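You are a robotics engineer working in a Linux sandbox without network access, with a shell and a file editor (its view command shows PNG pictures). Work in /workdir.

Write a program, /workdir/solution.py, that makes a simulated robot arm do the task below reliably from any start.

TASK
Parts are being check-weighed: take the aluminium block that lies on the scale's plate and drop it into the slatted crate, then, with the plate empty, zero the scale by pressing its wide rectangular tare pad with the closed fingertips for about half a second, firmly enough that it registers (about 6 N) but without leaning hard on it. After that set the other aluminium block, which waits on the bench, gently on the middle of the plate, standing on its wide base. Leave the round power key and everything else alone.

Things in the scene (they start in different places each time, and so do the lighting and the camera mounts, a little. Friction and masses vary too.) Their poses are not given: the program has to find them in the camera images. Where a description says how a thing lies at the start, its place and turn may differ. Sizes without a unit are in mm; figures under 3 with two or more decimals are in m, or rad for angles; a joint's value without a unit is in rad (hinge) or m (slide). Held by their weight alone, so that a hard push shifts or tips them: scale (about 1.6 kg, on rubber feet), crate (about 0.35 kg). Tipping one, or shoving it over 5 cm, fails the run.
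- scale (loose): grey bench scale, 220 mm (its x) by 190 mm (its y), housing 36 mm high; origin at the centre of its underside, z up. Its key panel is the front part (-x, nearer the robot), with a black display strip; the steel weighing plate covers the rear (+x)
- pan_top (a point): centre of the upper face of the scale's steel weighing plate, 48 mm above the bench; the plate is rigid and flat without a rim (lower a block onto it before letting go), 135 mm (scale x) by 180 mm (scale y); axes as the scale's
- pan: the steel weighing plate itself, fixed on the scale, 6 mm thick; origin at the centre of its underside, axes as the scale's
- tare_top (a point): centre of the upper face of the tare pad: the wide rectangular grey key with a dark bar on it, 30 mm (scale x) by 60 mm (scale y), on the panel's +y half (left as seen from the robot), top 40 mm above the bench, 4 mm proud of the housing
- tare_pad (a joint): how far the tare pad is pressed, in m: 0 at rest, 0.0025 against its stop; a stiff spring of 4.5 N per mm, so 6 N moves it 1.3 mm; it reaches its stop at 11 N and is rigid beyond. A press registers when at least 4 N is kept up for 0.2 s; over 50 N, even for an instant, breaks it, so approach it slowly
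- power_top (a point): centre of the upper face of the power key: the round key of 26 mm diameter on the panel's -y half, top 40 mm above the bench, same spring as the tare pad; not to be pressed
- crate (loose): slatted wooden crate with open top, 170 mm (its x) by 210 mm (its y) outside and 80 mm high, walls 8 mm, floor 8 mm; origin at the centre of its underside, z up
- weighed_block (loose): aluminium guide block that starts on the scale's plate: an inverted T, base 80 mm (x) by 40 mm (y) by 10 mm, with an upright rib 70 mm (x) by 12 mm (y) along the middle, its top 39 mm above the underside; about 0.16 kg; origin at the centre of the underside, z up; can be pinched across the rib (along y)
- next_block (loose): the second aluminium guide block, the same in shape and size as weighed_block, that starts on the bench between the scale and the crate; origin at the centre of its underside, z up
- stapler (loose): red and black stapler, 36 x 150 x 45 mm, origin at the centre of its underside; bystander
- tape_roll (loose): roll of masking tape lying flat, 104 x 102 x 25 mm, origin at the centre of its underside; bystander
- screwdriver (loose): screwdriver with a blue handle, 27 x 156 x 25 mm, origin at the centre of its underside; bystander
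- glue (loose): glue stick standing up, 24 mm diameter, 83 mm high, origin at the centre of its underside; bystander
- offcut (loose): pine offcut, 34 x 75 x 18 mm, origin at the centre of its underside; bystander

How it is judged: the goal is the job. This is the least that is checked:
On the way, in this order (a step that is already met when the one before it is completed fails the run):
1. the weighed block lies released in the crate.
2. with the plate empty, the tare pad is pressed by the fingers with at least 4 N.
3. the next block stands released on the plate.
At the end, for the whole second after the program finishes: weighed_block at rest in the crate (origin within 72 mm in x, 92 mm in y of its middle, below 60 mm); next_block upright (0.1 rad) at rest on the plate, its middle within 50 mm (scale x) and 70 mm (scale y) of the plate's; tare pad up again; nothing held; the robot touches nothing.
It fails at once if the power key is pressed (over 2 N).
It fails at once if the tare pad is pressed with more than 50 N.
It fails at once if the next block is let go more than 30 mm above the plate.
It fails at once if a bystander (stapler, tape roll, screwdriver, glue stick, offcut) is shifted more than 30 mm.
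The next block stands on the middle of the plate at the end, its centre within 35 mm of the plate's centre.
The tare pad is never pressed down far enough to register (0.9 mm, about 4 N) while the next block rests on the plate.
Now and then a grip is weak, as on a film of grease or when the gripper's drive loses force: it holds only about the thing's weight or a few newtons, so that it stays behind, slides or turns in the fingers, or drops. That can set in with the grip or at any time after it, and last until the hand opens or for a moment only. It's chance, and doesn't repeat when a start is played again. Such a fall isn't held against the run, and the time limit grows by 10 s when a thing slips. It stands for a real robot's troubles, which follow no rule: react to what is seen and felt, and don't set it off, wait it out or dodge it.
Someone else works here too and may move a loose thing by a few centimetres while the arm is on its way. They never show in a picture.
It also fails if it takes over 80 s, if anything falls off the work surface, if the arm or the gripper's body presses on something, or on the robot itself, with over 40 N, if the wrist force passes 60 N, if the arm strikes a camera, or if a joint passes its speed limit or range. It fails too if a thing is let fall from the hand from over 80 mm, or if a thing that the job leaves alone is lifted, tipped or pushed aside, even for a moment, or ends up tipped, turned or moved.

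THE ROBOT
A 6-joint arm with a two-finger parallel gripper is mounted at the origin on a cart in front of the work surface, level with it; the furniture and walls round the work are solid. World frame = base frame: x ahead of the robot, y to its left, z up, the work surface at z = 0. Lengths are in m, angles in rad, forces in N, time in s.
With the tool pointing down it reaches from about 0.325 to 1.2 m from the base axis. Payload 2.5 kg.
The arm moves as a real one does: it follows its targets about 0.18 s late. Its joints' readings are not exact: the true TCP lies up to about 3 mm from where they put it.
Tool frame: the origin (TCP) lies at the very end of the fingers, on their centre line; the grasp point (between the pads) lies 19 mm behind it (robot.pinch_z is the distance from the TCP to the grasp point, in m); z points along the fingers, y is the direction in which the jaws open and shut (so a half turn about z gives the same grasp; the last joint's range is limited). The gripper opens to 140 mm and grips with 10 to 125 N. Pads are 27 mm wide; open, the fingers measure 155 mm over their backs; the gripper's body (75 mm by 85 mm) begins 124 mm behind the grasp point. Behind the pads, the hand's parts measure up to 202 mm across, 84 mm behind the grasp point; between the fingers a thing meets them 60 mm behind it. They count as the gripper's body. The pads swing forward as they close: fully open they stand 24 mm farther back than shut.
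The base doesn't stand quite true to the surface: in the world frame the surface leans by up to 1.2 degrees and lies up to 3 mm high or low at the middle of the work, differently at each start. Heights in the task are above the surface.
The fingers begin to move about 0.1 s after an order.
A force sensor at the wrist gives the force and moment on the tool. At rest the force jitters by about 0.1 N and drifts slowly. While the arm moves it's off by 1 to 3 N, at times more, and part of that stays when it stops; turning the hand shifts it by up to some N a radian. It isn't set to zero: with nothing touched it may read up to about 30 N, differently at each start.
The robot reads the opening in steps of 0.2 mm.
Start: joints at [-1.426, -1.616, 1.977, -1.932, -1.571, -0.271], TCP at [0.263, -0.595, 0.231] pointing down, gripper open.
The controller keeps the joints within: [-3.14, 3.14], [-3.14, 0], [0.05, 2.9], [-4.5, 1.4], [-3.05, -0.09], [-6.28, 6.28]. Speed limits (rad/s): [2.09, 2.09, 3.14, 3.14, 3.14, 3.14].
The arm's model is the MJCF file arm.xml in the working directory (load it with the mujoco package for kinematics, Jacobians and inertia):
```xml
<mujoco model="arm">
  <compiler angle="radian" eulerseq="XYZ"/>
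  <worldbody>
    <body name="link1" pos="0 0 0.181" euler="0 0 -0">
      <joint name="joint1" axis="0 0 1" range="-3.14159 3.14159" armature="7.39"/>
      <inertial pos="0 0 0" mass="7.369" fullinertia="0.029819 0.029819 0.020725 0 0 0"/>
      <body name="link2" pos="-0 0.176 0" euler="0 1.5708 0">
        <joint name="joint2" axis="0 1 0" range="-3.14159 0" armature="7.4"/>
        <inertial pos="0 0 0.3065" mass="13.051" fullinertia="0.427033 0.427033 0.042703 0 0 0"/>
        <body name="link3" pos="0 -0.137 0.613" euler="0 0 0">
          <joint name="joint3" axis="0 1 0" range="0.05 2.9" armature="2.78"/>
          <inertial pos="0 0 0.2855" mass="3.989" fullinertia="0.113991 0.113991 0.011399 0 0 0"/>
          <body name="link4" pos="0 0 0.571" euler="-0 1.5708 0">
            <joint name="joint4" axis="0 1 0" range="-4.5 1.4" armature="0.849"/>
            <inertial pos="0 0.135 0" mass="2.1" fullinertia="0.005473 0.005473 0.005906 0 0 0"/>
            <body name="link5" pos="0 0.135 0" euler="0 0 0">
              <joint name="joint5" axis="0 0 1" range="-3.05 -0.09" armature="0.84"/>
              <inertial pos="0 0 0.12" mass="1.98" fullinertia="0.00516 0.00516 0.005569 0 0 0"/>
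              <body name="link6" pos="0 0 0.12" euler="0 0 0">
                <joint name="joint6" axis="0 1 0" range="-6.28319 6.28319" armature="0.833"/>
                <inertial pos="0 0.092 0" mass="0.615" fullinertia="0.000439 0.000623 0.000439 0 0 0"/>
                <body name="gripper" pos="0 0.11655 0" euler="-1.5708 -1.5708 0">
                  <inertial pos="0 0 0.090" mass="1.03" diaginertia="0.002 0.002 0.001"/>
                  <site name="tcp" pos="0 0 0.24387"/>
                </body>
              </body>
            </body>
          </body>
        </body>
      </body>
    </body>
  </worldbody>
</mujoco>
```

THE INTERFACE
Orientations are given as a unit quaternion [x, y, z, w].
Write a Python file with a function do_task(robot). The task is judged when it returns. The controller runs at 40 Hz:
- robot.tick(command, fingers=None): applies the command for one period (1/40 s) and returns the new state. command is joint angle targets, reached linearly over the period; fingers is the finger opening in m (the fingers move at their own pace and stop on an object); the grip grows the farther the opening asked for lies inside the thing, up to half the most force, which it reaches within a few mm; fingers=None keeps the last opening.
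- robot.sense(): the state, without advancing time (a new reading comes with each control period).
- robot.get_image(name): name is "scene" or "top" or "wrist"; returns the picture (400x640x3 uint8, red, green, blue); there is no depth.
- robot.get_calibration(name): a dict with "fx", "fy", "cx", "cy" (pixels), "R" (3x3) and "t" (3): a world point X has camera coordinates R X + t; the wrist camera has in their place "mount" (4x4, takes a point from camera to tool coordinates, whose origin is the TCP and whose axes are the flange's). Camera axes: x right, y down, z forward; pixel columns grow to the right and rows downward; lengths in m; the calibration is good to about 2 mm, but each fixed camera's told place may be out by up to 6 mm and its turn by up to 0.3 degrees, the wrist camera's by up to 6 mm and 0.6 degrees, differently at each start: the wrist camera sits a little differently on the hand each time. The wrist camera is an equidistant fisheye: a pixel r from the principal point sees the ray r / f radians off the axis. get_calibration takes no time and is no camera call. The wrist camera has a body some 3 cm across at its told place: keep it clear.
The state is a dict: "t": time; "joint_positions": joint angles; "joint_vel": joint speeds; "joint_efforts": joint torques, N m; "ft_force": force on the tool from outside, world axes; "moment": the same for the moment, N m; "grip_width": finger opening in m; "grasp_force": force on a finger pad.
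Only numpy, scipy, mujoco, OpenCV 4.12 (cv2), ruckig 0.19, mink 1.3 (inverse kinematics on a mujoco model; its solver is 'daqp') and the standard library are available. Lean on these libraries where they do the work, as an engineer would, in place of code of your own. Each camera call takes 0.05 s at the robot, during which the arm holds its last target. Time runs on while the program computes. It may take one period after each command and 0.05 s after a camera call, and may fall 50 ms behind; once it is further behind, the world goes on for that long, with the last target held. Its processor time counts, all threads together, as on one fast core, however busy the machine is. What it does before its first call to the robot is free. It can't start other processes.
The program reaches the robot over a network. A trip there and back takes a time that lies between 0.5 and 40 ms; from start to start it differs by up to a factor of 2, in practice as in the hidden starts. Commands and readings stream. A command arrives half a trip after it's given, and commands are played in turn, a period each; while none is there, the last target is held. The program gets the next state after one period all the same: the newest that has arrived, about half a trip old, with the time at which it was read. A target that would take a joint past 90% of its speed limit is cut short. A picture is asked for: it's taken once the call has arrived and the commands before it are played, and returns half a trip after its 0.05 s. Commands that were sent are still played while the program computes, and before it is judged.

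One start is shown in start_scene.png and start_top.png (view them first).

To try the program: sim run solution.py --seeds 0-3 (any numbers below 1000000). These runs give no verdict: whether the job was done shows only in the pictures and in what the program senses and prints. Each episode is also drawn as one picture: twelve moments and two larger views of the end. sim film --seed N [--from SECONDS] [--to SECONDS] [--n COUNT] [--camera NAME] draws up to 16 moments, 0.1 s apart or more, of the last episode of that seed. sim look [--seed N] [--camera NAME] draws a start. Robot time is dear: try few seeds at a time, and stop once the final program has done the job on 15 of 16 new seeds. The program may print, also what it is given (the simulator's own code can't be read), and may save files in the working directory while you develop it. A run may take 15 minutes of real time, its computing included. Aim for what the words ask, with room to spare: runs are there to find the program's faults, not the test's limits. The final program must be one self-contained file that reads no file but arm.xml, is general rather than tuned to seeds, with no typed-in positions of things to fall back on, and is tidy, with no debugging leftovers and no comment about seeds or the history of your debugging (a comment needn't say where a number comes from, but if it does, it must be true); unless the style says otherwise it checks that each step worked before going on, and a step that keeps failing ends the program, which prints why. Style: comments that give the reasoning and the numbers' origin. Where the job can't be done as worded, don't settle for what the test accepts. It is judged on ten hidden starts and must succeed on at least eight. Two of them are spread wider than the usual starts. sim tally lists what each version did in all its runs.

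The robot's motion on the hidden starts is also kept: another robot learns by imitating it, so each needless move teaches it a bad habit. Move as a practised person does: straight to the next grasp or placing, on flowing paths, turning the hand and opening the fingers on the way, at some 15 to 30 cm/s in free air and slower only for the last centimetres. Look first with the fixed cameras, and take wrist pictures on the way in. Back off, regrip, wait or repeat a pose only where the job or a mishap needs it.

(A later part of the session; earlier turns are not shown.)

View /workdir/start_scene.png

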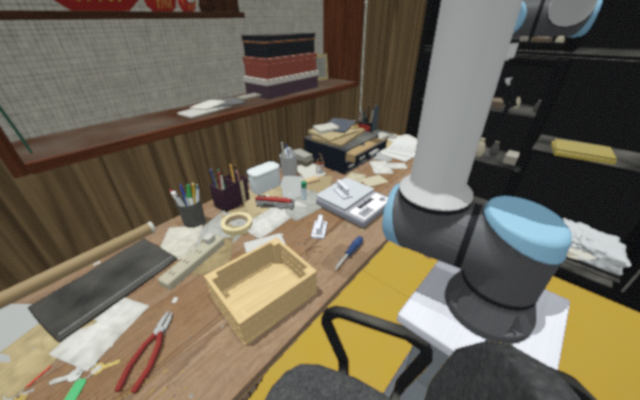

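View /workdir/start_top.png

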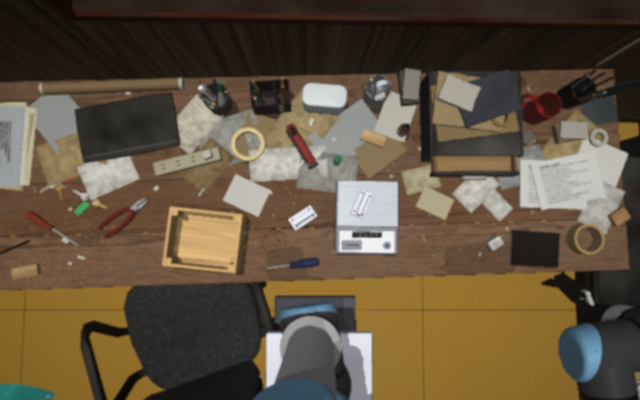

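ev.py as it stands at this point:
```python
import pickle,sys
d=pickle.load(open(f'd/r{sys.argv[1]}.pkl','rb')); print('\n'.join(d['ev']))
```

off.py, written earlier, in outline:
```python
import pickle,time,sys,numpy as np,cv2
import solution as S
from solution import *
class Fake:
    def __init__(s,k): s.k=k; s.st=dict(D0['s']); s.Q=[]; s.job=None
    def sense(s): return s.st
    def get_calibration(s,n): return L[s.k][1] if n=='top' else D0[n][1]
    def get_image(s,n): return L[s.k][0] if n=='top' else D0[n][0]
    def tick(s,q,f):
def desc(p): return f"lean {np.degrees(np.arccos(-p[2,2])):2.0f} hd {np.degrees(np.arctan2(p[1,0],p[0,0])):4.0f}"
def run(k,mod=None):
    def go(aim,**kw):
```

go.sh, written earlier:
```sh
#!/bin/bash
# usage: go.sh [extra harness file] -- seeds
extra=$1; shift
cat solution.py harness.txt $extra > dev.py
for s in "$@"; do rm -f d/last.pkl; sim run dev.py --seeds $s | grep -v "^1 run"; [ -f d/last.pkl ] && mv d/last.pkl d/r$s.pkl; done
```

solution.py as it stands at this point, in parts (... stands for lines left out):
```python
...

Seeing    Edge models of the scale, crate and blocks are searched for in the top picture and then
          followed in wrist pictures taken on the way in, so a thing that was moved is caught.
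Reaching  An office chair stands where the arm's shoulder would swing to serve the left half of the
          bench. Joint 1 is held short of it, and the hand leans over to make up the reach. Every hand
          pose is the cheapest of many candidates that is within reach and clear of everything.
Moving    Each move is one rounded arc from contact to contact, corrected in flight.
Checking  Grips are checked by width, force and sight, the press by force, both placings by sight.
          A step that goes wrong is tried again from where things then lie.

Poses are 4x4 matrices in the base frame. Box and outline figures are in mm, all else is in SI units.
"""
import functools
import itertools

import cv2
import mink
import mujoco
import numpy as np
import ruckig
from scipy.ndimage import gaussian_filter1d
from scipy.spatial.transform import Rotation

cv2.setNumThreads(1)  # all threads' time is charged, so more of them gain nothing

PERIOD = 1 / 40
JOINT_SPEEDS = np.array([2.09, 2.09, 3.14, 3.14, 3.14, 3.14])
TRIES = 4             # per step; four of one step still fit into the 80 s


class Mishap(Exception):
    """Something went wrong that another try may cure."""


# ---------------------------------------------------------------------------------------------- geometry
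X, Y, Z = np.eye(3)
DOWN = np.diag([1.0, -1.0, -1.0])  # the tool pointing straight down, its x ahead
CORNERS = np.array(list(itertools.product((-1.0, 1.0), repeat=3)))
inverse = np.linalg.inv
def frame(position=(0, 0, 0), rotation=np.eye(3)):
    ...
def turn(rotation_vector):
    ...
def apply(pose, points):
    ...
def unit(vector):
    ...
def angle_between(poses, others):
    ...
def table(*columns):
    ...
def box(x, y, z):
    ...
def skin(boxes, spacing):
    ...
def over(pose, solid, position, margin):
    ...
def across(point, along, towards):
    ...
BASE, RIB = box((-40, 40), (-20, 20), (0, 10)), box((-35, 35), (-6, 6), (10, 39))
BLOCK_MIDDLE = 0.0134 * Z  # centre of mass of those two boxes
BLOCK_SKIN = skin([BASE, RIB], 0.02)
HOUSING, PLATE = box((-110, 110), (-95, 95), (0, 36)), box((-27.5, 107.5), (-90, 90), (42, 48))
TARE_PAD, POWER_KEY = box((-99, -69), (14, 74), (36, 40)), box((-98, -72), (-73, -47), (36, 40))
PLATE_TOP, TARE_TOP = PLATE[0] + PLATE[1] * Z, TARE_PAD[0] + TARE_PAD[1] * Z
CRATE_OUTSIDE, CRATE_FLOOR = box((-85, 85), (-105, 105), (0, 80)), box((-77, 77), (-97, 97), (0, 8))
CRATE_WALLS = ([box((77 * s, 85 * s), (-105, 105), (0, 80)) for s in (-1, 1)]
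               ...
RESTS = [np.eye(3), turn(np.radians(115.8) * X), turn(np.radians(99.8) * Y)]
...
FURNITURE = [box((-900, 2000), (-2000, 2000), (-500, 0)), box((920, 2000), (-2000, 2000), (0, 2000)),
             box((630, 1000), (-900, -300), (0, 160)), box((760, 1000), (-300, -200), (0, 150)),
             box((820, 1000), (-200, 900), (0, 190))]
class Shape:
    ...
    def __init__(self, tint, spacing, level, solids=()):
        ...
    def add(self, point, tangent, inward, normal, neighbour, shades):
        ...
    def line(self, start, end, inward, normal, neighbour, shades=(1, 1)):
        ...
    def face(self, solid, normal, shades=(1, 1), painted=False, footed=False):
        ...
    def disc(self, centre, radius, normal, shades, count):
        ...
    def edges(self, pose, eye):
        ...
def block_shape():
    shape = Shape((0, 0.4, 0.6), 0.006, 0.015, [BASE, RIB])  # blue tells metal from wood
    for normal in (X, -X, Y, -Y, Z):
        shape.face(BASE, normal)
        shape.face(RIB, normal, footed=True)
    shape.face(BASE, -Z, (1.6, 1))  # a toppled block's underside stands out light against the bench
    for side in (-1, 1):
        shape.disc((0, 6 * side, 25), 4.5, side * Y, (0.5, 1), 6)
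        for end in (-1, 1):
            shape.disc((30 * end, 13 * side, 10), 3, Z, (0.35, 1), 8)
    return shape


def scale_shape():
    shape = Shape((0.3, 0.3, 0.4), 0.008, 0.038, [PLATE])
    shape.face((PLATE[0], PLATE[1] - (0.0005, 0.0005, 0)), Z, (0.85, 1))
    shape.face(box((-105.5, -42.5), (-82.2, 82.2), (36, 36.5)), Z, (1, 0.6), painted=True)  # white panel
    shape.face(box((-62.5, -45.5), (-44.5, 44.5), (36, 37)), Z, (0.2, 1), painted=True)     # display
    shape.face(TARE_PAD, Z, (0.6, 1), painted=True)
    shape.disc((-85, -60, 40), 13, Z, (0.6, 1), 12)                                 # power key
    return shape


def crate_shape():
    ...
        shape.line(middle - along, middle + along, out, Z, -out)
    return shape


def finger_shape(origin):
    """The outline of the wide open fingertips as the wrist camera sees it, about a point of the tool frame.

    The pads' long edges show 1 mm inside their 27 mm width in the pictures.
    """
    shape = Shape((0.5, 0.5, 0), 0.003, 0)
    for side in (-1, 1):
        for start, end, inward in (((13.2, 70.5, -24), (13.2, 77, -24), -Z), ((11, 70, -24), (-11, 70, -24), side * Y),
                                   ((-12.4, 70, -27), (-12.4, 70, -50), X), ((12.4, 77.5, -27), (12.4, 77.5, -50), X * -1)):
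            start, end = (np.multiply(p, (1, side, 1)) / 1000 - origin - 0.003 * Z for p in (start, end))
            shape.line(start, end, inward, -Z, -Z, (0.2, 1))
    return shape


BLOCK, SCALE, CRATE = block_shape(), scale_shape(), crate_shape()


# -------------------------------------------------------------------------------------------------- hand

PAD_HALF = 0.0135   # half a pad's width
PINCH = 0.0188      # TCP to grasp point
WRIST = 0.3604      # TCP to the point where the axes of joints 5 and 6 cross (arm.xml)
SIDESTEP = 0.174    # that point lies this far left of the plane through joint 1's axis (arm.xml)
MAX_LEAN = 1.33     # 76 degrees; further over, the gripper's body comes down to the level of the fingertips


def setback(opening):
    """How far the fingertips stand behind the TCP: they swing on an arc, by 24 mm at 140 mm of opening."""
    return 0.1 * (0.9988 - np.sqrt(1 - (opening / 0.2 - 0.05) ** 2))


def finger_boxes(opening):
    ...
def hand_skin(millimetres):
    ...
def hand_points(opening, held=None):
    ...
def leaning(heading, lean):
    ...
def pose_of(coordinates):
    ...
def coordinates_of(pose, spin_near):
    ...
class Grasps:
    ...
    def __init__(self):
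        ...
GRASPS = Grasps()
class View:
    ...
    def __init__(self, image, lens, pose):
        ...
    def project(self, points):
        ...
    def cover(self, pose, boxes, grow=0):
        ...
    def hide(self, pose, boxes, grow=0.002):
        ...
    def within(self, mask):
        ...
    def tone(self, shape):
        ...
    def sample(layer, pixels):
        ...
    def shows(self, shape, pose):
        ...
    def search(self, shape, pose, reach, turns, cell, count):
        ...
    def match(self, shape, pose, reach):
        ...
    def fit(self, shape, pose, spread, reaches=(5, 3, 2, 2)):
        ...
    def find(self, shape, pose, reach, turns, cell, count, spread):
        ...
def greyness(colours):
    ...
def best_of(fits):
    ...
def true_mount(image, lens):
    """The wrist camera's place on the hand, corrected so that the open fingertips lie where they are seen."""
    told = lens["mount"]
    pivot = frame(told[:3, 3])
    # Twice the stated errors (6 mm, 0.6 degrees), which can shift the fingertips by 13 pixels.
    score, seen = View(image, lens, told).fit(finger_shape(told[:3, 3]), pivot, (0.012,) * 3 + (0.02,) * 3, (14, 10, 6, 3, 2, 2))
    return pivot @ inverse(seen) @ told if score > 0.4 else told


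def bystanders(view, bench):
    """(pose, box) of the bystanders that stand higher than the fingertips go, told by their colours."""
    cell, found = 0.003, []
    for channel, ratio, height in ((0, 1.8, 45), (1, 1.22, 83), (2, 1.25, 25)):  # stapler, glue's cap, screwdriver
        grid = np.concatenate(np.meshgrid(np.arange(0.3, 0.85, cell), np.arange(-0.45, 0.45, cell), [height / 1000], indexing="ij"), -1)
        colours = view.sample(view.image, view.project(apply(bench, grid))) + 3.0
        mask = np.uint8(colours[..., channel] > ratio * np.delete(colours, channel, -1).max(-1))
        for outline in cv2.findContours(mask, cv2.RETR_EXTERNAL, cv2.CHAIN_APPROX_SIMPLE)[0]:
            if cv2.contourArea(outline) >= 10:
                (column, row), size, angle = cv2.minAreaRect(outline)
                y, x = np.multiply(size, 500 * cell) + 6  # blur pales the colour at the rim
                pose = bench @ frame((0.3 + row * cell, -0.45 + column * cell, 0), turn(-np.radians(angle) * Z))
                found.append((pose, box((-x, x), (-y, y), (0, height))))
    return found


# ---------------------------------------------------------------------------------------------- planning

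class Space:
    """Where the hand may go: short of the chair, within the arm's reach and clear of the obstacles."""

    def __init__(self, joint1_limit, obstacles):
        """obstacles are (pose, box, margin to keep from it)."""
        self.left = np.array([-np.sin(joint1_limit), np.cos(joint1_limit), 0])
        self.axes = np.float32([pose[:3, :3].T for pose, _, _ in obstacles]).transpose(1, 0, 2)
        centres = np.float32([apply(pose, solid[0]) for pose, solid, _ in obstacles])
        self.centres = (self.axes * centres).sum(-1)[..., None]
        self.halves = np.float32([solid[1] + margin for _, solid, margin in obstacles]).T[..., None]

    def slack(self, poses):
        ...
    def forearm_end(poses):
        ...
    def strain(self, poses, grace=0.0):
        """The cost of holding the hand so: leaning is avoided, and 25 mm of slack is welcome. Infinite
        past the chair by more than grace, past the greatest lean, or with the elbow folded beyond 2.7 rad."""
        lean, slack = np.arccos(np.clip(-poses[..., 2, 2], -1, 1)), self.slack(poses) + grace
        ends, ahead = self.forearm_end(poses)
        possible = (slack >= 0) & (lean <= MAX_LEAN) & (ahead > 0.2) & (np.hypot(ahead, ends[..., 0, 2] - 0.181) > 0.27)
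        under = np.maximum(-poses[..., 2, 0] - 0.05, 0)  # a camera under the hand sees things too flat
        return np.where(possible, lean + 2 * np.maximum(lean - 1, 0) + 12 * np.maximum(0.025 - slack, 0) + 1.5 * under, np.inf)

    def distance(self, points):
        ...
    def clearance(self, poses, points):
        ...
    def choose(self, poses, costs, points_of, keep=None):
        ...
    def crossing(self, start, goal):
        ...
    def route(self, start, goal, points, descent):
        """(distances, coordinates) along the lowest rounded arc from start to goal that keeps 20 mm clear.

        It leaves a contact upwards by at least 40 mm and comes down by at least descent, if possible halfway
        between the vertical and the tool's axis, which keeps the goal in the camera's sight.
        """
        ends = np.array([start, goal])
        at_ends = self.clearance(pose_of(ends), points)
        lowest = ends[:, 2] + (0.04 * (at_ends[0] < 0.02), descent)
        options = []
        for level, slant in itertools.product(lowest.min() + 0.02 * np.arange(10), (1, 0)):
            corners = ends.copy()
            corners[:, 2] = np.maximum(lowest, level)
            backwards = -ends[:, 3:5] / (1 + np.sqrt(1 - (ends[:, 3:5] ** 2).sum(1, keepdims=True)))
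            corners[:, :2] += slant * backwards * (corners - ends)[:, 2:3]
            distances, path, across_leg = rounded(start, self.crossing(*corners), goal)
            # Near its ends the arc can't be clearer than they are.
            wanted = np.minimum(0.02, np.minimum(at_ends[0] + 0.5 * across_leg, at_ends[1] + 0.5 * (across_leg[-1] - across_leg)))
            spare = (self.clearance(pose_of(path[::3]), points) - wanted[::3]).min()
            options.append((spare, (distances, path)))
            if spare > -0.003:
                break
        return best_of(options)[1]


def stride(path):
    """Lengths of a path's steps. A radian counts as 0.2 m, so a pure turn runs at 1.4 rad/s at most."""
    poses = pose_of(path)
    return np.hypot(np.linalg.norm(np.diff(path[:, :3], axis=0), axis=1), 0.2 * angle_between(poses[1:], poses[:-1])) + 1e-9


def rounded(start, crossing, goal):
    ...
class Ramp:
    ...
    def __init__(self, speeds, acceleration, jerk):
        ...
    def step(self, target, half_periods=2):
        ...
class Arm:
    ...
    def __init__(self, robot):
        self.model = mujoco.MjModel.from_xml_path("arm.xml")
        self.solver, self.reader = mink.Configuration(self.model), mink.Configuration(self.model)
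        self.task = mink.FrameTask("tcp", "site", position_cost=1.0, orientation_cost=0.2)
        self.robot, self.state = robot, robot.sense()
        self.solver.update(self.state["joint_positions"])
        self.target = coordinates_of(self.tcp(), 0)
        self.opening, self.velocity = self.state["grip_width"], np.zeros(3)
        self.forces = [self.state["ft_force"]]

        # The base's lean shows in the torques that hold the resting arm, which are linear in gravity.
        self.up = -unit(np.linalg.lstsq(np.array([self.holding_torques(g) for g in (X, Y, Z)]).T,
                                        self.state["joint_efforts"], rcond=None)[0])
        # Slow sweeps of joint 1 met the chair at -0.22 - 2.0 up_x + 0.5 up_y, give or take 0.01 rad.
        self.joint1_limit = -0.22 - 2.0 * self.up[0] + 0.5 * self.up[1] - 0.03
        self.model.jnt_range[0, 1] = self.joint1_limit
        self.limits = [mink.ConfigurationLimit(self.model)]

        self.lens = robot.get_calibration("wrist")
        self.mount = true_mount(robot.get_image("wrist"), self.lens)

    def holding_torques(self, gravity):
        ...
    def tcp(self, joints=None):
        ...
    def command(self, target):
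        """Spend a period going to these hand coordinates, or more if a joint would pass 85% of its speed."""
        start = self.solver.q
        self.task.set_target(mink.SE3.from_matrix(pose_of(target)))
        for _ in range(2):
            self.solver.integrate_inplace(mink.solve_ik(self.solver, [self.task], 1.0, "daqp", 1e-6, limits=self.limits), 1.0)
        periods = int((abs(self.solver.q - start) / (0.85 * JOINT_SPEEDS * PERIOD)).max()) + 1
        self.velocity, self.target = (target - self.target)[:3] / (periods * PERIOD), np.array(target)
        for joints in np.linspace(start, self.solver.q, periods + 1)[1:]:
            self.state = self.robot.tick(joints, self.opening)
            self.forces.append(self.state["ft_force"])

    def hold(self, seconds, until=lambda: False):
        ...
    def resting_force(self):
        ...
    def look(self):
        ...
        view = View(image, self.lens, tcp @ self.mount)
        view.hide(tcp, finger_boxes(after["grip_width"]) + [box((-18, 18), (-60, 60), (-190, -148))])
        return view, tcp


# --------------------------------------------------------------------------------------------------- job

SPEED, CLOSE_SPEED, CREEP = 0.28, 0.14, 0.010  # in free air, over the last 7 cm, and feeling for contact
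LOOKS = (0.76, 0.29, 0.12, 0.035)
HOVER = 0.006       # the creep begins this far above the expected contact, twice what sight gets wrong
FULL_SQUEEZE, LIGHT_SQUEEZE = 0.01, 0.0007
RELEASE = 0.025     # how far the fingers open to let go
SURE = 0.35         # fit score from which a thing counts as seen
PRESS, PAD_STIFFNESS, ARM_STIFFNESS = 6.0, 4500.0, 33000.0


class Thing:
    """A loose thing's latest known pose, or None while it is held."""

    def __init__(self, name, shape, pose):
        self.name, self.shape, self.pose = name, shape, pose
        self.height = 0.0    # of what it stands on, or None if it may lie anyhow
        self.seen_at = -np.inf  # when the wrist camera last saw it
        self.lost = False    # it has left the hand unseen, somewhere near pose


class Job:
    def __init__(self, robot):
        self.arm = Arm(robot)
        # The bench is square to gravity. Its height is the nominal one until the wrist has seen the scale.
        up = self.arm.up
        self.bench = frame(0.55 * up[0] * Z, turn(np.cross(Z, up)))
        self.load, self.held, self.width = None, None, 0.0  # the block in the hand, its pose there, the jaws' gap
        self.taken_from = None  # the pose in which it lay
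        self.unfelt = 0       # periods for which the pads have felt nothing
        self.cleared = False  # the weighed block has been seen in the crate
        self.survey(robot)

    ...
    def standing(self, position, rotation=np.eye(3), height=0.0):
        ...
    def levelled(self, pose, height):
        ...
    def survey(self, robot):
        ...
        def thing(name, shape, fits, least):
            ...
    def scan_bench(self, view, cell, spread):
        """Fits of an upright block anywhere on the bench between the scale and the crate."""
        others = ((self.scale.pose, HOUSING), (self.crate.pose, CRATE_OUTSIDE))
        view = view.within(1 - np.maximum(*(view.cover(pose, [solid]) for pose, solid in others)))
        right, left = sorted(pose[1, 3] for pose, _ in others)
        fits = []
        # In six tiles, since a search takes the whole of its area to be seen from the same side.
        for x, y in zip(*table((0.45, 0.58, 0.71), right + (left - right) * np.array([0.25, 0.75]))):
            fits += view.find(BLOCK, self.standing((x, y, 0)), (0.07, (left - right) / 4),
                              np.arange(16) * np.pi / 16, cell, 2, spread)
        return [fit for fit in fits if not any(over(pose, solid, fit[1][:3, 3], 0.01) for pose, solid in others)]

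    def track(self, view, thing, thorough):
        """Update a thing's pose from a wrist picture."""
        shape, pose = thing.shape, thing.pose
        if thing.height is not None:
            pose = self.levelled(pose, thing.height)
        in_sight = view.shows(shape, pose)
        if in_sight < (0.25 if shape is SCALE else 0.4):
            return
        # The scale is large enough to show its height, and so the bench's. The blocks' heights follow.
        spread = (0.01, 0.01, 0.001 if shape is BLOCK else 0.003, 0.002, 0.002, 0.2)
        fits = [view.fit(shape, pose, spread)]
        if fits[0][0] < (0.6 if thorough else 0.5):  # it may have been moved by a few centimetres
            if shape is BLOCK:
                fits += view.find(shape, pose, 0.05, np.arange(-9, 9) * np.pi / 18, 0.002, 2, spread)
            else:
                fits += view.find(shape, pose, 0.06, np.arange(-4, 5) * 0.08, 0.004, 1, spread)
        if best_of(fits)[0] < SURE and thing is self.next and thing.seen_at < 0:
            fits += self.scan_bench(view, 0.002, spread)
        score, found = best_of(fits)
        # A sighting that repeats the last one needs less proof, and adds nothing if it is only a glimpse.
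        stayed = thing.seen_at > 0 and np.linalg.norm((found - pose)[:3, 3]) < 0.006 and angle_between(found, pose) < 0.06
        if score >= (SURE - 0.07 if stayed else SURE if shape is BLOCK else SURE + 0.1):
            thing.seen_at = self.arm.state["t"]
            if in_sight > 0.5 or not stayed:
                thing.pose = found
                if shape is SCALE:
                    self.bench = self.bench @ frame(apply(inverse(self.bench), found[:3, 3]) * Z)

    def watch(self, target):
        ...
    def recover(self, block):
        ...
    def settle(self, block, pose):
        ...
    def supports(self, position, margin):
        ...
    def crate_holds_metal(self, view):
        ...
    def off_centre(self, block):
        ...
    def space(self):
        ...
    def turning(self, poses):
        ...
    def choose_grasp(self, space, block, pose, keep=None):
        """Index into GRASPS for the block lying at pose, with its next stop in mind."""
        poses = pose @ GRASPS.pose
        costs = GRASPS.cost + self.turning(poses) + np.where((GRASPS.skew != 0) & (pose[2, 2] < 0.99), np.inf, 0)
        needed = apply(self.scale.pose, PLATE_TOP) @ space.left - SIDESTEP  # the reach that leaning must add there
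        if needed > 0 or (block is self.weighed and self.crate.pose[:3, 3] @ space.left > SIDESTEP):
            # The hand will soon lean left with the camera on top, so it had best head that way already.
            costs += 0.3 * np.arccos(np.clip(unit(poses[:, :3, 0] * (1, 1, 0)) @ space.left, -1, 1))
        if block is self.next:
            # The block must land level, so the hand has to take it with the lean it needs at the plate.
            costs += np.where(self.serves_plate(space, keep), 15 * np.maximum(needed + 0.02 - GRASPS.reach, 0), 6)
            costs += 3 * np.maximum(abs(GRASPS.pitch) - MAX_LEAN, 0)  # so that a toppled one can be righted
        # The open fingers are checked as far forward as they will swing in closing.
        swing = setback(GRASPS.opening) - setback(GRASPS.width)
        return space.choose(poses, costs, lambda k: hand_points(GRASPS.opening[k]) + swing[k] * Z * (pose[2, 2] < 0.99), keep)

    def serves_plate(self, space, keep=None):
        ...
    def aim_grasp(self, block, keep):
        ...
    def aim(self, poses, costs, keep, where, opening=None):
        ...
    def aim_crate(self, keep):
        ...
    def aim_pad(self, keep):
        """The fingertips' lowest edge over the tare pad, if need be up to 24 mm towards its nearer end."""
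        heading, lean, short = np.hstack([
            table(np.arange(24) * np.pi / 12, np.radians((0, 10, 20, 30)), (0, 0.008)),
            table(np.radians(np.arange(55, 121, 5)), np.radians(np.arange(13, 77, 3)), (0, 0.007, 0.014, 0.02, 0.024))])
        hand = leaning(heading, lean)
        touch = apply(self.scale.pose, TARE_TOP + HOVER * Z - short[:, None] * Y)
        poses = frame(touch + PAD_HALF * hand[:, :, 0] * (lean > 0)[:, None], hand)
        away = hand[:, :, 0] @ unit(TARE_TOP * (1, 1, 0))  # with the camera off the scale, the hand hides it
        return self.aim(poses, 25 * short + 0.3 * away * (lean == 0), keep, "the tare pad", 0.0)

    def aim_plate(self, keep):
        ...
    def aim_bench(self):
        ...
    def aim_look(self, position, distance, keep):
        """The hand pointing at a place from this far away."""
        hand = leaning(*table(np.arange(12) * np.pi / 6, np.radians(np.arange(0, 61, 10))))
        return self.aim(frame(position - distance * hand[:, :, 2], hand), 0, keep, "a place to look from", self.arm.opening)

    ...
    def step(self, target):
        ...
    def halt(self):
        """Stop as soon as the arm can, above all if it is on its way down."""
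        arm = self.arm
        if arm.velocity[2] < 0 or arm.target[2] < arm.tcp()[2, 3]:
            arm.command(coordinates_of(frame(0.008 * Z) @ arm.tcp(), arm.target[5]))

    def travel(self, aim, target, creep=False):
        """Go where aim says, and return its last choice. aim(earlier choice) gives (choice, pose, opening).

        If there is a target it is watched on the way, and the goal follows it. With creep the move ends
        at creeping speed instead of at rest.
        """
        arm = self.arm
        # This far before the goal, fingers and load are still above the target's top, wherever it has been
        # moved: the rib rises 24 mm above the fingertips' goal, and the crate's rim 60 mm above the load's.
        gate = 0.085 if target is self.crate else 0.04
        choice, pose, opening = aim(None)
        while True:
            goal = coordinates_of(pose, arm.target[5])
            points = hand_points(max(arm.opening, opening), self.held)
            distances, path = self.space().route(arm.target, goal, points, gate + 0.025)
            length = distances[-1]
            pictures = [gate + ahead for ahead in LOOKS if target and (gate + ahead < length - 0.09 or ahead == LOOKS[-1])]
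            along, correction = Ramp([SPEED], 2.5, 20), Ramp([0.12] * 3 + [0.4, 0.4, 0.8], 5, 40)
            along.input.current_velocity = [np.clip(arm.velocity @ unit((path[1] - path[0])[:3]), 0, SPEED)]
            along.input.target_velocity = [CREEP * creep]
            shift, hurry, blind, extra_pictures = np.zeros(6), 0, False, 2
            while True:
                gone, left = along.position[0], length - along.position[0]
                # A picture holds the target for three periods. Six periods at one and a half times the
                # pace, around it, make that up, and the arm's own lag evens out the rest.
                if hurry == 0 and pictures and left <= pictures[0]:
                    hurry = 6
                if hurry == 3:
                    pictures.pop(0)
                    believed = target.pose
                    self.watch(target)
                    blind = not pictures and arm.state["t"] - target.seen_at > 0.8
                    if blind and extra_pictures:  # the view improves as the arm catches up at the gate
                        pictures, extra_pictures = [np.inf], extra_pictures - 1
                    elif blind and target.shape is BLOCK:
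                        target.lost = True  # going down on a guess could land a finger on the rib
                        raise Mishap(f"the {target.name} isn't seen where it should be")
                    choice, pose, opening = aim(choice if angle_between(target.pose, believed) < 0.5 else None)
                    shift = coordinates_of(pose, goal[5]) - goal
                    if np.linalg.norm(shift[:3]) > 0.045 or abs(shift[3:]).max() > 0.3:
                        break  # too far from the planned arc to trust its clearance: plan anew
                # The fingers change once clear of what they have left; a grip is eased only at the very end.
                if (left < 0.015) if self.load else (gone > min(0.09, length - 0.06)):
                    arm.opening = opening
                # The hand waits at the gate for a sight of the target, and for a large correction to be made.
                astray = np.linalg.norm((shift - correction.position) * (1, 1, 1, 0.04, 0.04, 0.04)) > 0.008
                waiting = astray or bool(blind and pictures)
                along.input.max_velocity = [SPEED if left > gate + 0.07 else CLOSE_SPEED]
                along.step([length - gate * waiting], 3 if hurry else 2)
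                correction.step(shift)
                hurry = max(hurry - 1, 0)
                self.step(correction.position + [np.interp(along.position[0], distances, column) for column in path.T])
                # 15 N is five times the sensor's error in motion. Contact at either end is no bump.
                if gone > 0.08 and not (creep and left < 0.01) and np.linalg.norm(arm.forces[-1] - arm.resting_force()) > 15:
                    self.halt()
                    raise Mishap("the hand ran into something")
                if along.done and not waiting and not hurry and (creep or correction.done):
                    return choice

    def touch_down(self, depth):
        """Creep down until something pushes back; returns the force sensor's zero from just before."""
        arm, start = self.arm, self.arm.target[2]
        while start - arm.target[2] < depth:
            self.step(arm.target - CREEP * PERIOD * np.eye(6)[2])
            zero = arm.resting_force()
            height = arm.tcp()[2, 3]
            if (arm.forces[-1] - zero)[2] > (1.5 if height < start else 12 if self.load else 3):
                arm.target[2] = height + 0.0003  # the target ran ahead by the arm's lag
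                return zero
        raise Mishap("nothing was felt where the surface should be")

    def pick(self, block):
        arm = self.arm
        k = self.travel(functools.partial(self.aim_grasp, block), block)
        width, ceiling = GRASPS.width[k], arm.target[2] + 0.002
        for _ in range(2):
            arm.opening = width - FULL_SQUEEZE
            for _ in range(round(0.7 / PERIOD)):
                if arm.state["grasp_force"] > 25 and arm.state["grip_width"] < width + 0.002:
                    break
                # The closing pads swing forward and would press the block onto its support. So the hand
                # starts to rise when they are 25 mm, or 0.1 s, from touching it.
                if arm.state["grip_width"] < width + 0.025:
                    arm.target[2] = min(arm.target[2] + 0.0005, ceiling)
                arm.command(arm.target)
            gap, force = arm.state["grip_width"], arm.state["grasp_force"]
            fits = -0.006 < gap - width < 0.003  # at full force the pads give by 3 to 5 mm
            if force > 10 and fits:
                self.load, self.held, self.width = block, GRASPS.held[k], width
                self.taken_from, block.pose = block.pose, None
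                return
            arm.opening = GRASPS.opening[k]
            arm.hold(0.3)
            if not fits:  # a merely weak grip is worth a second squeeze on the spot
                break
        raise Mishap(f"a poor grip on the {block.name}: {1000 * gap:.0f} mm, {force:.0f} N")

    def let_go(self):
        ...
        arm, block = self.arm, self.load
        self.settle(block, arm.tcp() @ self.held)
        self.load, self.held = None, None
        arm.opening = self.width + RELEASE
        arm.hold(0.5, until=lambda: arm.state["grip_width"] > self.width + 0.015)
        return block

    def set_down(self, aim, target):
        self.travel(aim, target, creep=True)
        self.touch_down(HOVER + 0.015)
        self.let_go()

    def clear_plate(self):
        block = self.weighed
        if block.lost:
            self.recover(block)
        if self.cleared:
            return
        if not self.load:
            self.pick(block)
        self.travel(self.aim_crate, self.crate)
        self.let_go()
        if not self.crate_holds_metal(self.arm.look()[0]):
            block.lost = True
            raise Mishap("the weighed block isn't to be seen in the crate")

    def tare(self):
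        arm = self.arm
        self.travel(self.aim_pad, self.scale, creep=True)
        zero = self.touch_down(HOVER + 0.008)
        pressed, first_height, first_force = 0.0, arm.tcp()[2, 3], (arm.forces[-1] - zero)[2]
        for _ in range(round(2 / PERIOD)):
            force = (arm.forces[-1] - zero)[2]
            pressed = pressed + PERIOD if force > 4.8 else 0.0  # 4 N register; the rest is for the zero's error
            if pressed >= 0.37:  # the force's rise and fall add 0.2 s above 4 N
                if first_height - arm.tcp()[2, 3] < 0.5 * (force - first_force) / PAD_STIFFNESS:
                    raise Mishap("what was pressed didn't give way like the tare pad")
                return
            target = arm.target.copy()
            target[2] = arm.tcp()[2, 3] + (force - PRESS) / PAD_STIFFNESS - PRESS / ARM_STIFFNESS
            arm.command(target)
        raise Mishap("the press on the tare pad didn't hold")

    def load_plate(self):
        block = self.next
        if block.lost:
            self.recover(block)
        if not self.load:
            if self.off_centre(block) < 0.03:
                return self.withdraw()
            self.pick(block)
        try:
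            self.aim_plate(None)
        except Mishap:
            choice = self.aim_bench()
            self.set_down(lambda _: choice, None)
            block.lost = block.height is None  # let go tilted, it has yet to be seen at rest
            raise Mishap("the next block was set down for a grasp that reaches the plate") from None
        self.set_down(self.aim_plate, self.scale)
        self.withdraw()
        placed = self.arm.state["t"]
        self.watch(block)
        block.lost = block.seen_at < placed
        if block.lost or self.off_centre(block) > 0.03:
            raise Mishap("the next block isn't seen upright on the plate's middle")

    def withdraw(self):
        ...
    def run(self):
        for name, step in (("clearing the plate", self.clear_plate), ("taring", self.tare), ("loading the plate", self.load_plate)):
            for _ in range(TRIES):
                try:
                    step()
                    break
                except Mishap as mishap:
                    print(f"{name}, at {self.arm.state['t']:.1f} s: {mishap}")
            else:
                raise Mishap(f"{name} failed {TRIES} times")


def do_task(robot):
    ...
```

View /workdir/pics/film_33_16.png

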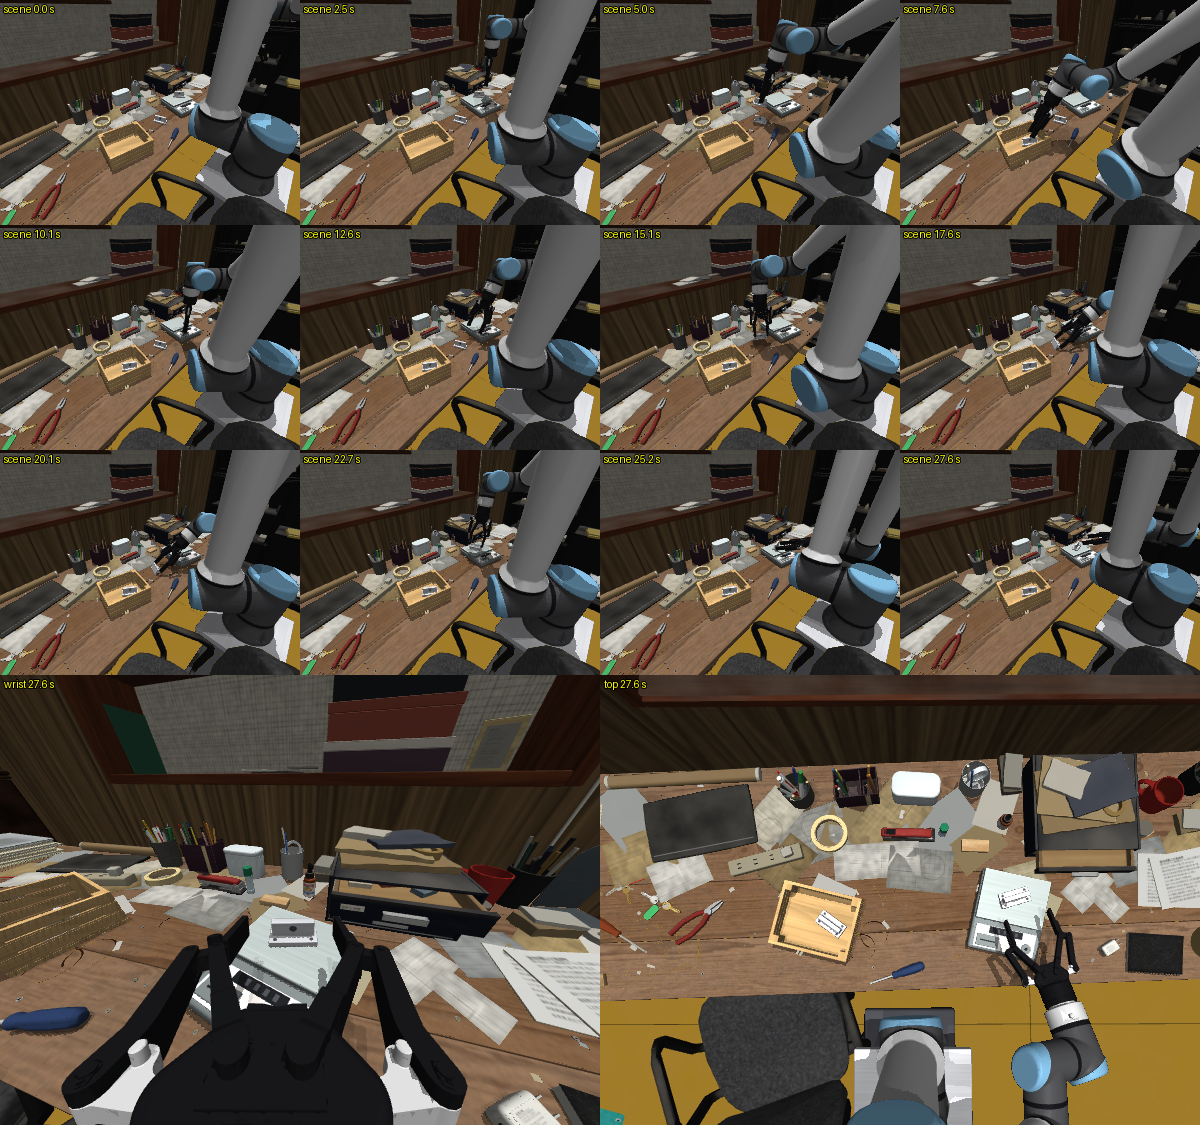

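```bash
cd /workdir && cat > f5.txt <<'E'
DONE={}
def FAULT(s,f):
    j=getattr(s,'job',None)
    if j and j.load:
        n=j.load.name; d=np.linalg.norm((j.arm.tcp()-j.taken_from)[:2,3])
        if n not in DONE and d>(0.075 if 'weighed' in n else 0.02) and j.arm.tcp()[2,3]>.06: DONE[n]=8
        if DONE.get(n,0)>0: DONE[n]-=1; return j.width+.001
    return f
E
./go.sh f5.txt 12; python3 ev.py 12 | grep -v "track scale\|track crate\|watch"
```

```text
seed 12: ran (26.04 s, 0.25 s of it while the program computed)
  peaks (forces smoothed over 0.04 s; joint_speed as a share of its limit): {'wrist_N': 13.1, 'joint_speed': 0.58}
  printed:
    clearing the plate, at 6.3 s: the weighed block slipped out of the fingers
    loading the plate, at 19.3 s: the next block slipped out of the fingers
    done: the next block stands 3 mm from the plate's middle
seed 12 drawn, picture: /workdir/pics/film_34_12.png
0.00 up [-0.904  0.695] limit -0.212 tipshift [ 2.089 -1.821 -0.614] 0.89
0.00 top scale [510.8 134.2   0.5] yaw -9 tilt 1
0.00 top crate [ 440.8 -252.2    0.5] yaw -12 tilt 1
0.00 top weighed block [574.  137.2  49.1] yaw -78 tilt 1
0.00 top next block [481.9 -74.3   0.3] yaw 107 tilt 1
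      route L=1.05 top=0.231 31ms
3.27    track weighed block [0.64] 0.64 [572.9 134.3  49.3] yaw -78 tilt 1 16ms
3.27    track next block [0.73] 0.73 [482.8 -78.4   2.6] yaw 106 tilt 1 11ms
3.89    track weighed block [0.62] 0.62 [574.2 131.3  49.3] yaw -78 tilt 1 11ms
3.89    track next block [0.48, 0.48, 0.16] 0.48 [482.8 -78.4   2.6] yaw 106 tilt 1 52ms
4.20    track weighed block [0.5, 0.5, 0.3] 0.5 [574.8 132.4  49.4] yaw -78 tilt 1 57ms
4.75 ARRIVED 2155 [573.1 138.9  69. ] yaw 103 tilt 19 slack 27
5.05 PICKED 0.008858 63.777177699415134
      route L=0.55 top=0.152 8ms
6.73 METAL 0
6.73 RECOVERED [0.66, 0.39, 0.35, 0.31, 0.31, 0.27, 0.24, 0.22] [501.  -45.9   2.8] yaw 108 tilt 14 219ms
      route L=0.35 top=0.133 4ms
7.92    track weighed block [0.65] 0.65 [499.4 -45.4   3. ] yaw 108 tilt 14 12ms
7.92    track next block [0.23, 0.54, 0.47] 0.54 [475.6 -82.1   3.4] yaw 108 tilt 1 51ms
8.22    track weighed block [0.6] 0.6 [499.  -44.7   3.4] yaw 108 tilt 14 12ms
8.22    track next block [0.62] 0.62 [475.3 -81.3   2.7] yaw 108 tilt 1 13ms
8.78 ARRIVED 2875 [507.8 -41.6  15.6] yaw 18 tilt 2 slack 102
9.07 PICKED 0.06736199999999999 61.86454115639208
      route L=0.41 top=0.147 49ms
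10.22    track next block [0.64] 0.64 [476.3 -82.    3.9] yaw 108 tilt 1 12ms
10.53    track next block [0.71] 0.71 [475.9 -83.7   3.7] yaw 108 tilt 1 12ms
11.38 ARRIVED 132 [ 447.2 -258.5   42.8] yaw 20 tilt 0 slack 332
11.66 METAL 4618
      route L=0.58 top=0.115 34ms
12.99    track next block [0.75] 0.75 [475.9 -79.2   4.4] yaw 108 tilt 1 16ms
14.43 ARRIVED 322 [441.2 199.8  50.3] yaw 60 tilt 25 slack 31
15.20 TOUCH mm above expected 0.3
      route L=0.40 top=0.087 8ms
17.00    track next block [0.43, 0.42, 0.21] 0.43 [475.9 -79.2   4.4] yaw 108 tilt 1 51ms
17.31    track next block [0.27, 0.74, 0.36] 0.74 [477.  -85.2   0.5] yaw 108 tilt 1 56ms
17.86 ARRIVED 787 [475.2 -80.4  19. ] yaw 109 tilt 14 slack 230
18.16 PICKED 0.009064 63.35711359977722
      route L=0.32 top=0.128 20ms
19.68 RECOVERED [0.73, 0.39, 0.38, 0.37, 0.35, 0.27, 0.22, 0.18] [509.1 -15.4  -0.1] yaw 110 tilt 1 234ms
      route L=0.13 top=0.117 4ms
20.40    track next block [0.75] 0.75 [508.6 -16.2   0.4] yaw 110 tilt 1 12ms
20.95 ARRIVED 787 [506.7 -11.4  18.9] yaw 110 tilt 14 slack 154
21.25 PICKED 0.009064 63.252174854278564
      route L=0.25 top=0.126 16ms
22.83 ARRIVED 126 [550.3 130.4  74. ] yaw 105 tilt 14 slack 11
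23.68 TOUCH mm above expected -0.5
24.73    track next block [0.59, 0.59, 0.15] 0.59 [551.6 126.4  50.3] yaw 105 tilt 1 55ms
```

```bash
cd /workdir && python3 - <<'E'
s=open('solution.py').read()
def rep(a,b,n=1):
    global s
    assert s.count(a)==n,(a,s.count(a))
    s=s.replace(a,b)
rep('''Checking  Grips are checked by width, force and sight, the press by force, both placings by sight.
          A step that goes wrong is tried again from where things then lie.
''','''Checking  Grips are checked by width and force all the way, the press by force and give, both placings
          by sight. A step that goes wrong is tried again from where things then lie.
''')
rep('''JOINT_SPEEDS = np.array([2.09, 2.09, 3.14, 3.14, 3.14, 3.14])
TRIES = 4             # per step; four of one step still fit into the 80 s
''','''JOINT_SPEEDS = np.array([2.09, 2.09, 3.14, 3.14, 3.14, 3.14])  # the limits, from the task
TRIES = 5  # per step: the job takes about 20 s and a further try about 6 s, well within the 80 s
''')
rep('''    shape = Shape((0.3, 0.3, 0.4), 0.008, 0.038, [PLATE])
    shape.face((PLATE[0], PLATE[1] - (0.0005, 0.0005, 0)), Z, (0.85, 1))
''','''    shape = Shape((0.3, 0.3, 0.4), 0.008, 0.038, [PLATE])
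    shape.face((PLATE[0], PLATE[1] - (0.0005, 0.0005, 0)), Z, (0.85, 1))  # its edges show 0.5 mm inside its size
''')
rep('''painted=True)     # display
    shape.face(TARE_PAD, Z, (0.6, 1), painted=True)
    shape.disc((-85, -60, 40), 13, Z, (0.6, 1), 12)                                 # power key
''','''painted=True)  # display
    shape.face(TARE_PAD, Z, (0.6, 1), painted=True)
    shape.disc((-85, -60, 40), 13, Z, (0.6, 1), 12)  # power key
''')
rep('''        shape.disc((0, 6 * side, 25), 4.5, side * Y, (0.5, 1), 6)
''','''        shape.disc((0, 6 * side, 25), 4.5, side * Y, (0.5, 1), 6)  # the hole through the rib
''')
rep('''Z, (0.35, 1), 8)
''','''Z, (0.35, 1), 8)  # the screw holes
''')
a=s.index("    The pads' long edges show"); b=s.index("    return shape\n\n\nBLOCK, SCALE")
s=s[:a]+'''    The corners follow the task's figures, trimmed to the outline in the wrist pictures. They are set 3 mm
    further back, which makes the heights seen agree with those felt on touching the plate and the pad.
    """
    shape = Shape((0.5, 0.5, 0), 0.003, 0)
    outline = (((13.2, 70.5, -24), (13.2, 77, -24), -Z), ((11, 70, -24), (-11, 70, -24), Y),
               ((-12.4, 70, -27), (-12.4, 70, -50), X), ((12.4, 77.5, -27), (12.4, 77.5, -50), -X))
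    for mirror in np.array([(1, -1, 1), (1, 1, 1)]):
        for start, end, inward in outline:
            start, end = (mirror * corner / 1000 - origin - 0.003 * Z for corner in (start, end))
            shape.line(start, end, mirror * inward, -Z, -Z, (0.2, 1))
'''+s[b:]
rep('''PINCH = 0.0188      # TCP to grasp point
''','''PINCH = 0.019       # TCP to grasp point
''')
rep('''    """How far the fingertips stand behind the TCP: they swing on an arc, by 24 mm at 140 mm of opening."""''',
'''    """How far the fingertips stand behind the TCP: an arc of 100 mm radius gives the task's 24 mm when open."""''')
rep('''    score, seen = View(image, lens, told).fit(finger_shape(told[:3, 3]), pivot, (0.012,) * 3 + (0.02,) * 3, (14, 10, 6, 3, 2, 2))
''','''    spread, reaches = (0.012,) * 3 + (0.02,) * 3, (14, 10, 6, 3, 2, 2)
    score, seen = View(image, lens, told).fit(finger_shape(told[:3, 3]), pivot, spread, reaches)
''')
rep('''    cell, found = 0.003, []
''','''    cell, found = 0.003, []
    xs, ys = np.arange(0.3, 0.85, cell), np.arange(-0.45, 0.45, cell)  # the part of the bench that is worked on
''')
rep('''np.meshgrid(np.arange(0.3, 0.85, cell), np.arange(-0.45, 0.45, cell), [height / 1000], indexing="ij")''','''np.meshgrid(xs, ys, [height / 1000], indexing="ij")''')
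rep("(0.3 + row * cell, -0.45 + column * cell, 0)","(xs[0] + row * cell, ys[0] + column * cell, 0)")
rep('''        return np.where(possible, lean + 2 * np.maximum(lean - 1, 0) + 12 * np.maximum(0.025 - slack, 0) + 1.5 * under, np.inf)
''','''        cost = lean + 2 * np.maximum(lean - 1, 0) + 12 * np.maximum(0.025 - slack, 0) + 1.5 * under
        return np.where(possible, cost, np.inf)
''')
rep('''        possible = (slack >= 0) & (lean <= MAX_LEAN) & (ahead > 0.2) & (np.hypot(ahead, ends[..., 0, 2] - 0.181) > 0.27)
''','''        from_shoulder = np.hypot(ahead, ends[..., 0, 2] - 0.181)
        possible = (slack >= 0) & (lean <= MAX_LEAN) & (ahead > 0.2) & (from_shoulder > 0.27)
''')
rep('''    """Where the hand may go: short of the chair, within the arm's reach and clear of the obstacles."""
''','''    """Where the hand may go: short of the chair, within the arm's reach and clear of the obstacles.

    Costs here and in the job weigh one awkwardness against another; their unit is one radian of lean.
    """
''')
rep('''            wanted = np.minimum(0.02, np.minimum(at_ends[0] + 0.5 * across_leg, at_ends[1] + 0.5 * (across_leg[-1] - across_leg)))
''','''            wanted = np.minimum(at_ends[0] + 0.5 * across_leg, at_ends[1] + 0.5 * (across_leg[-1] - across_leg))
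            wanted = np.minimum(wanted, 0.02)
''')
rep('''    return np.hypot(np.linalg.norm(np.diff(path[:, :3], axis=0), axis=1), 0.2 * angle_between(poses[1:], poses[:-1])) + 1e-9
''','''    shifts, turns = np.linalg.norm(np.diff(path[:, :3], axis=0), axis=1), angle_between(poses[1:], poses[:-1])
    return np.hypot(shifts, 0.2 * turns) + 1e-9
''')
rep('''        # Slow sweeps of joint 1 met the chair at -0.22 - 2.0 up_x + 0.5 up_y, give or take 0.01 rad.
''','''        # The shoulder meets the chair at joint 1 = -0.22 - 2.0 up_x + 0.5 up_y, give or take 0.01 rad
        # (a fit to contacts measured in slow sweeps). The limit keeps three times that in hand.
''')
rep('''            self.solver.integrate_inplace(mink.solve_ik(self.solver, [self.task], 1.0, "daqp", 1e-6, limits=self.limits), 1.0)
''','''            change = mink.solve_ik(self.solver, [self.task], 1.0, "daqp", 1e-6, limits=self.limits)
            self.solver.integrate_inplace(change, 1.0)
''')
a=s.index("SPEED, CLOSE_SPEED, CREEP ="); b=s.index("\n\nclass Thing:")
s=s[:a]+'''SPEED, CLOSE_SPEED = 0.28, 0.15  # in free air, and among the things
CREEP = 0.010            # feeling for contact: in the arm's 0.18 s of lag the hand goes on by less than 2 mm
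HOVER = 0.006            # the creep begins this far above the expected contact, twice what sight gets wrong
LOOKS = (0.76, 0.29, 0.12, 0.035)  # wrist pictures are taken this far before a move's gate (see travel)
SURE = 0.35              # fit score that counts as seen: measured, clutter reaches 0.34, a block in shadow 0.38
FULL_SQUEEZE = 0.01      # the opening asked for lies this far inside the block; that gives the full 63 N
LIGHT_SQUEEZE = 0.0007   # about 12 N, for setting down: a block that lands early slides up between the pads
RELEASE = 0.025          # how far the fingers open to let go
PRESS, PAD_STIFFNESS = 6.0, 4500.0  # the tare pad's, from the task
ARM_STIFFNESS = 33000.0  # measured: force per distance by which the hand is kept from its target
MIDDLE = 0.032           # the plate's middle: the task's 35 mm, less what sight gets wrong
'''+s[b:]
rep("if self.off_centre(block) < 0.03:","if self.off_centre(block) < MIDDLE:")
rep("self.off_centre(block) > 0.03:","self.off_centre(block) > MIDDLE:")
rep('''        self.height = 0.0    # of what it stands on, or None if it may lie anyhow
        self.seen_at = -np.inf  # when the wrist camera last saw it
        self.lost = False    # it has left the hand unseen, somewhere near pose
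''','''        self.height = 0.0       # of what it stands on, or None if it may lie anyhow
        self.seen_at = -np.inf  # when the wrist camera last saw it
        self.lost = False       # it isn't at pose, but should be somewhere near
''')
rep('''class Job:
''','''class Job:
    """What is known of the things, and the three steps."""

''')
rep('''        # The bench is square to gravity. Its height is the nominal one until the wrist has seen the scale.
''','''        # The bench is square to gravity. Until the wrist camera has seen the scale, it is taken to have its
        # nominal height at the middle of the work, 0.55 m ahead.
''')
rep('''        self.taken_from = None  # the pose in which it lay
        self.unfelt = 0       # periods for which the pads have felt nothing
        self.cleared = False  # the weighed block has been seen in the crate
''','''        self.taken_from = None  # the pose in which it lay
        self.unfelt = 0         # periods for which the pads have felt nothing
        self.cleared = False    # the weighed block has been seen to have fallen into the crate
''')
rep("(0.45, 0.58, 0.71)","(0.42, 0.56, 0.7)")
rep('''        """Update a thing's pose from a wrist picture."""''','''        """Update a thing's pose from a wrist picture. If thorough, even a middling fit leads to a search."""''')
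rep('''        """Index into GRASPS for the block lying at pose, with its next stop in mind."""
        poses = pose @ GRASPS.pose
        costs = GRASPS.cost + self.turning(poses) + np.where((GRASPS.skew != 0) & (pose[2, 2] < 0.99), np.inf, 0)
''','''        """Index into GRASPS for the block lying at pose, with its next stop in mind."""
        poses, tilted = pose @ GRASPS.pose, pose[2, 2] < 0.99
        costs = GRASPS.cost + self.turning(poses)
        costs[(GRASPS.skew != 0) & tilted] = np.inf  # only a block that stands flat will swivel
''')
rep('''        # The open fingers are checked as far forward as they will swing in closing.
        swing = setback(GRASPS.opening) - setback(GRASPS.width)
        return space.choose(poses, costs, lambda k: hand_points(GRASPS.opening[k]) + swing[k] * Z * (pose[2, 2] < 0.99), keep)
''','''        # At a tilted block the fingertips may meet the bench, so they are checked as far as they will swing.
        swing = (setback(GRASPS.opening) - setback(GRASPS.width)) * tilted
        return space.choose(poses, costs, lambda k: hand_points(GRASPS.opening[k]) + swing[k] * Z, keep)
''')
rep('''            # The block must land level, so the hand has to take it with the lean it needs at the plate.
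''','''            # The block must land level, so the hand has to take it with the lean it needs at the plate.
            # Any other grasp is a last resort, as it means setting the block down and taking it again.
''')
rep('''            table(np.radians(np.arange(55, 121, 5)), np.radians(np.arange(13, 77, 3)), (0, 0.007, 0.014, 0.02, 0.024))])
''','''            table(np.radians(np.arange(55, 121, 5)), np.radians(np.arange(13, 77, 3)),  # leaning left, for reach
                  (0, 0.007, 0.014, 0.02, 0.024))])
''')
rep('''        return self.aim(frame(position - distance * hand[:, :, 2], hand), 0, keep, "a place to look from", self.arm.opening)
''','''        poses = frame(position - distance * hand[:, :, 2], hand)
        return self.aim(poses, 0, keep, "a place to look from", self.arm.opening)
''')
rep('''        """Stop as soon as the arm can, above all if it is on its way down."""
''','''        """On the way down, take back the lead that the target has on the arm, and 8 mm more to brake it."""
''')
rep('''            pictures = [gate + ahead for ahead in LOOKS if target and (gate + ahead < length - 0.09 or ahead == LOOKS[-1])]
''','''            looks = [ahead for ahead in LOOKS[:-1] if gate + ahead < length - 0.09] + [LOOKS[-1]]
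            pictures = [gate + ahead for ahead in looks] if target else []
''')
rep('''                if gone > 0.08 and not (creep and left < 0.01) and np.linalg.norm(arm.forces[-1] - arm.resting_force()) > 15:
''','''                bumped = np.linalg.norm(arm.forces[-1] - arm.resting_force()) > 15
                if bumped and gone > 0.08 and not (creep and left < 0.01):
''')
rep('''            if (arm.forces[-1] - zero)[2] > (1.5''','''            # Until the arm has caught up and stopped braking, the sensor is out by up to 3 N. A load that
            # touches so early hangs askew, and is allowed the force to push itself level.
            if (arm.forces[-1] - zero)[2] > (1.5''')
rep('''    def pick(self, block):
''','''    def pick(self, block):
        """Go to a block and grip it; the move that follows lifts it."""
''')
rep('''    def set_down(self, aim, target):
''','''    def set_down(self, aim, target):
        """Carry the load to where aim says, and let go only once it is felt to stand."""
''')
rep('''    def clear_plate(self):
''','''    # ---- the steps. Each takes up from wherever a mishap has left things.

    def clear_plate(self):
''')
rep('''            target = arm.target.copy()
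''','''            # Aim at the depth at which the pad's spring gives the wanted force, plus what the arm yields.
            target = arm.target.copy()
''')
rep('''        self.withdraw()
        placed = self.arm.state["t"]
        self.watch(block)
        block.lost = block.seen_at < placed
''','''        released_at = self.arm.state["t"]
        self.withdraw()
        self.watch(block)
        block.lost = block.seen_at < released_at
''')
rep('''        try:
            self.aim_plate(None)
        except Mishap:
''','''        try:
            self.aim_plate(None)
        except Mishap:  # not as it is held now
''')
rep('''        for name, step in (("clearing the plate", self.clear_plate), ("taring", self.tare), ("loading the plate", self.load_plate)):
''','''        steps = {"clearing the plate": self.clear_plate, "taring": self.tare, "loading the plate": self.load_plate}
        for name, step in steps.items():
''')
open('solution.py','w').write(s)
E
awk 'length>120{print FILENAME":"FNR": "length}' solution.py; python3 -m pyflakes solution.py 2>&1 | head
python3 - <<'E'
from off import *
import v9
sc=[]
_b=S.best_of
def b(f):
    r=_b(f); sc.append((r[0],sorted([x[0] for x in f])[-2] if len(f)>1 else 0)); return r
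S.best_of=b
bad=0
for k in range(48):
    j=Job(Fake(k)); o=v9.Job(Fake(k))
    for a,c in zip((j.scale,j.crate,j.weighed,j.next),(o.scale,o.crate,o.weighed,o.next)):
        d=np.linalg.norm((a.pose-c.pose)[:3,3]); an=np.degrees(np.arccos(min(1,abs(a.pose[:3,0]@c.pose[:3,0]))))
        if d>.004 or an>6: print(k,a.name,round(d*1000),round(an),a.pose[:3,3])
    assert np.allclose(j.arm.mount,o.arm.mount,atol=1e-5)
sc=np.array(sc).reshape(48,4,2); print(np.sort(sc[:,:,0],0)[:5].T)
E
```

```text
solution.py:829: 122
solution.py:889: 122
solution.py:909: 124
2 next block 56 1 [0.681 0.023 0.001]
[[0.556 0.582 0.584 0.589 0.591]
 [0.444 0.602 0.624 0.624 0.625]
 [0.234 0.239 0.242 0.275 0.279]
 [0.255 0.259 0.37  0.371 0.38 ]]
```

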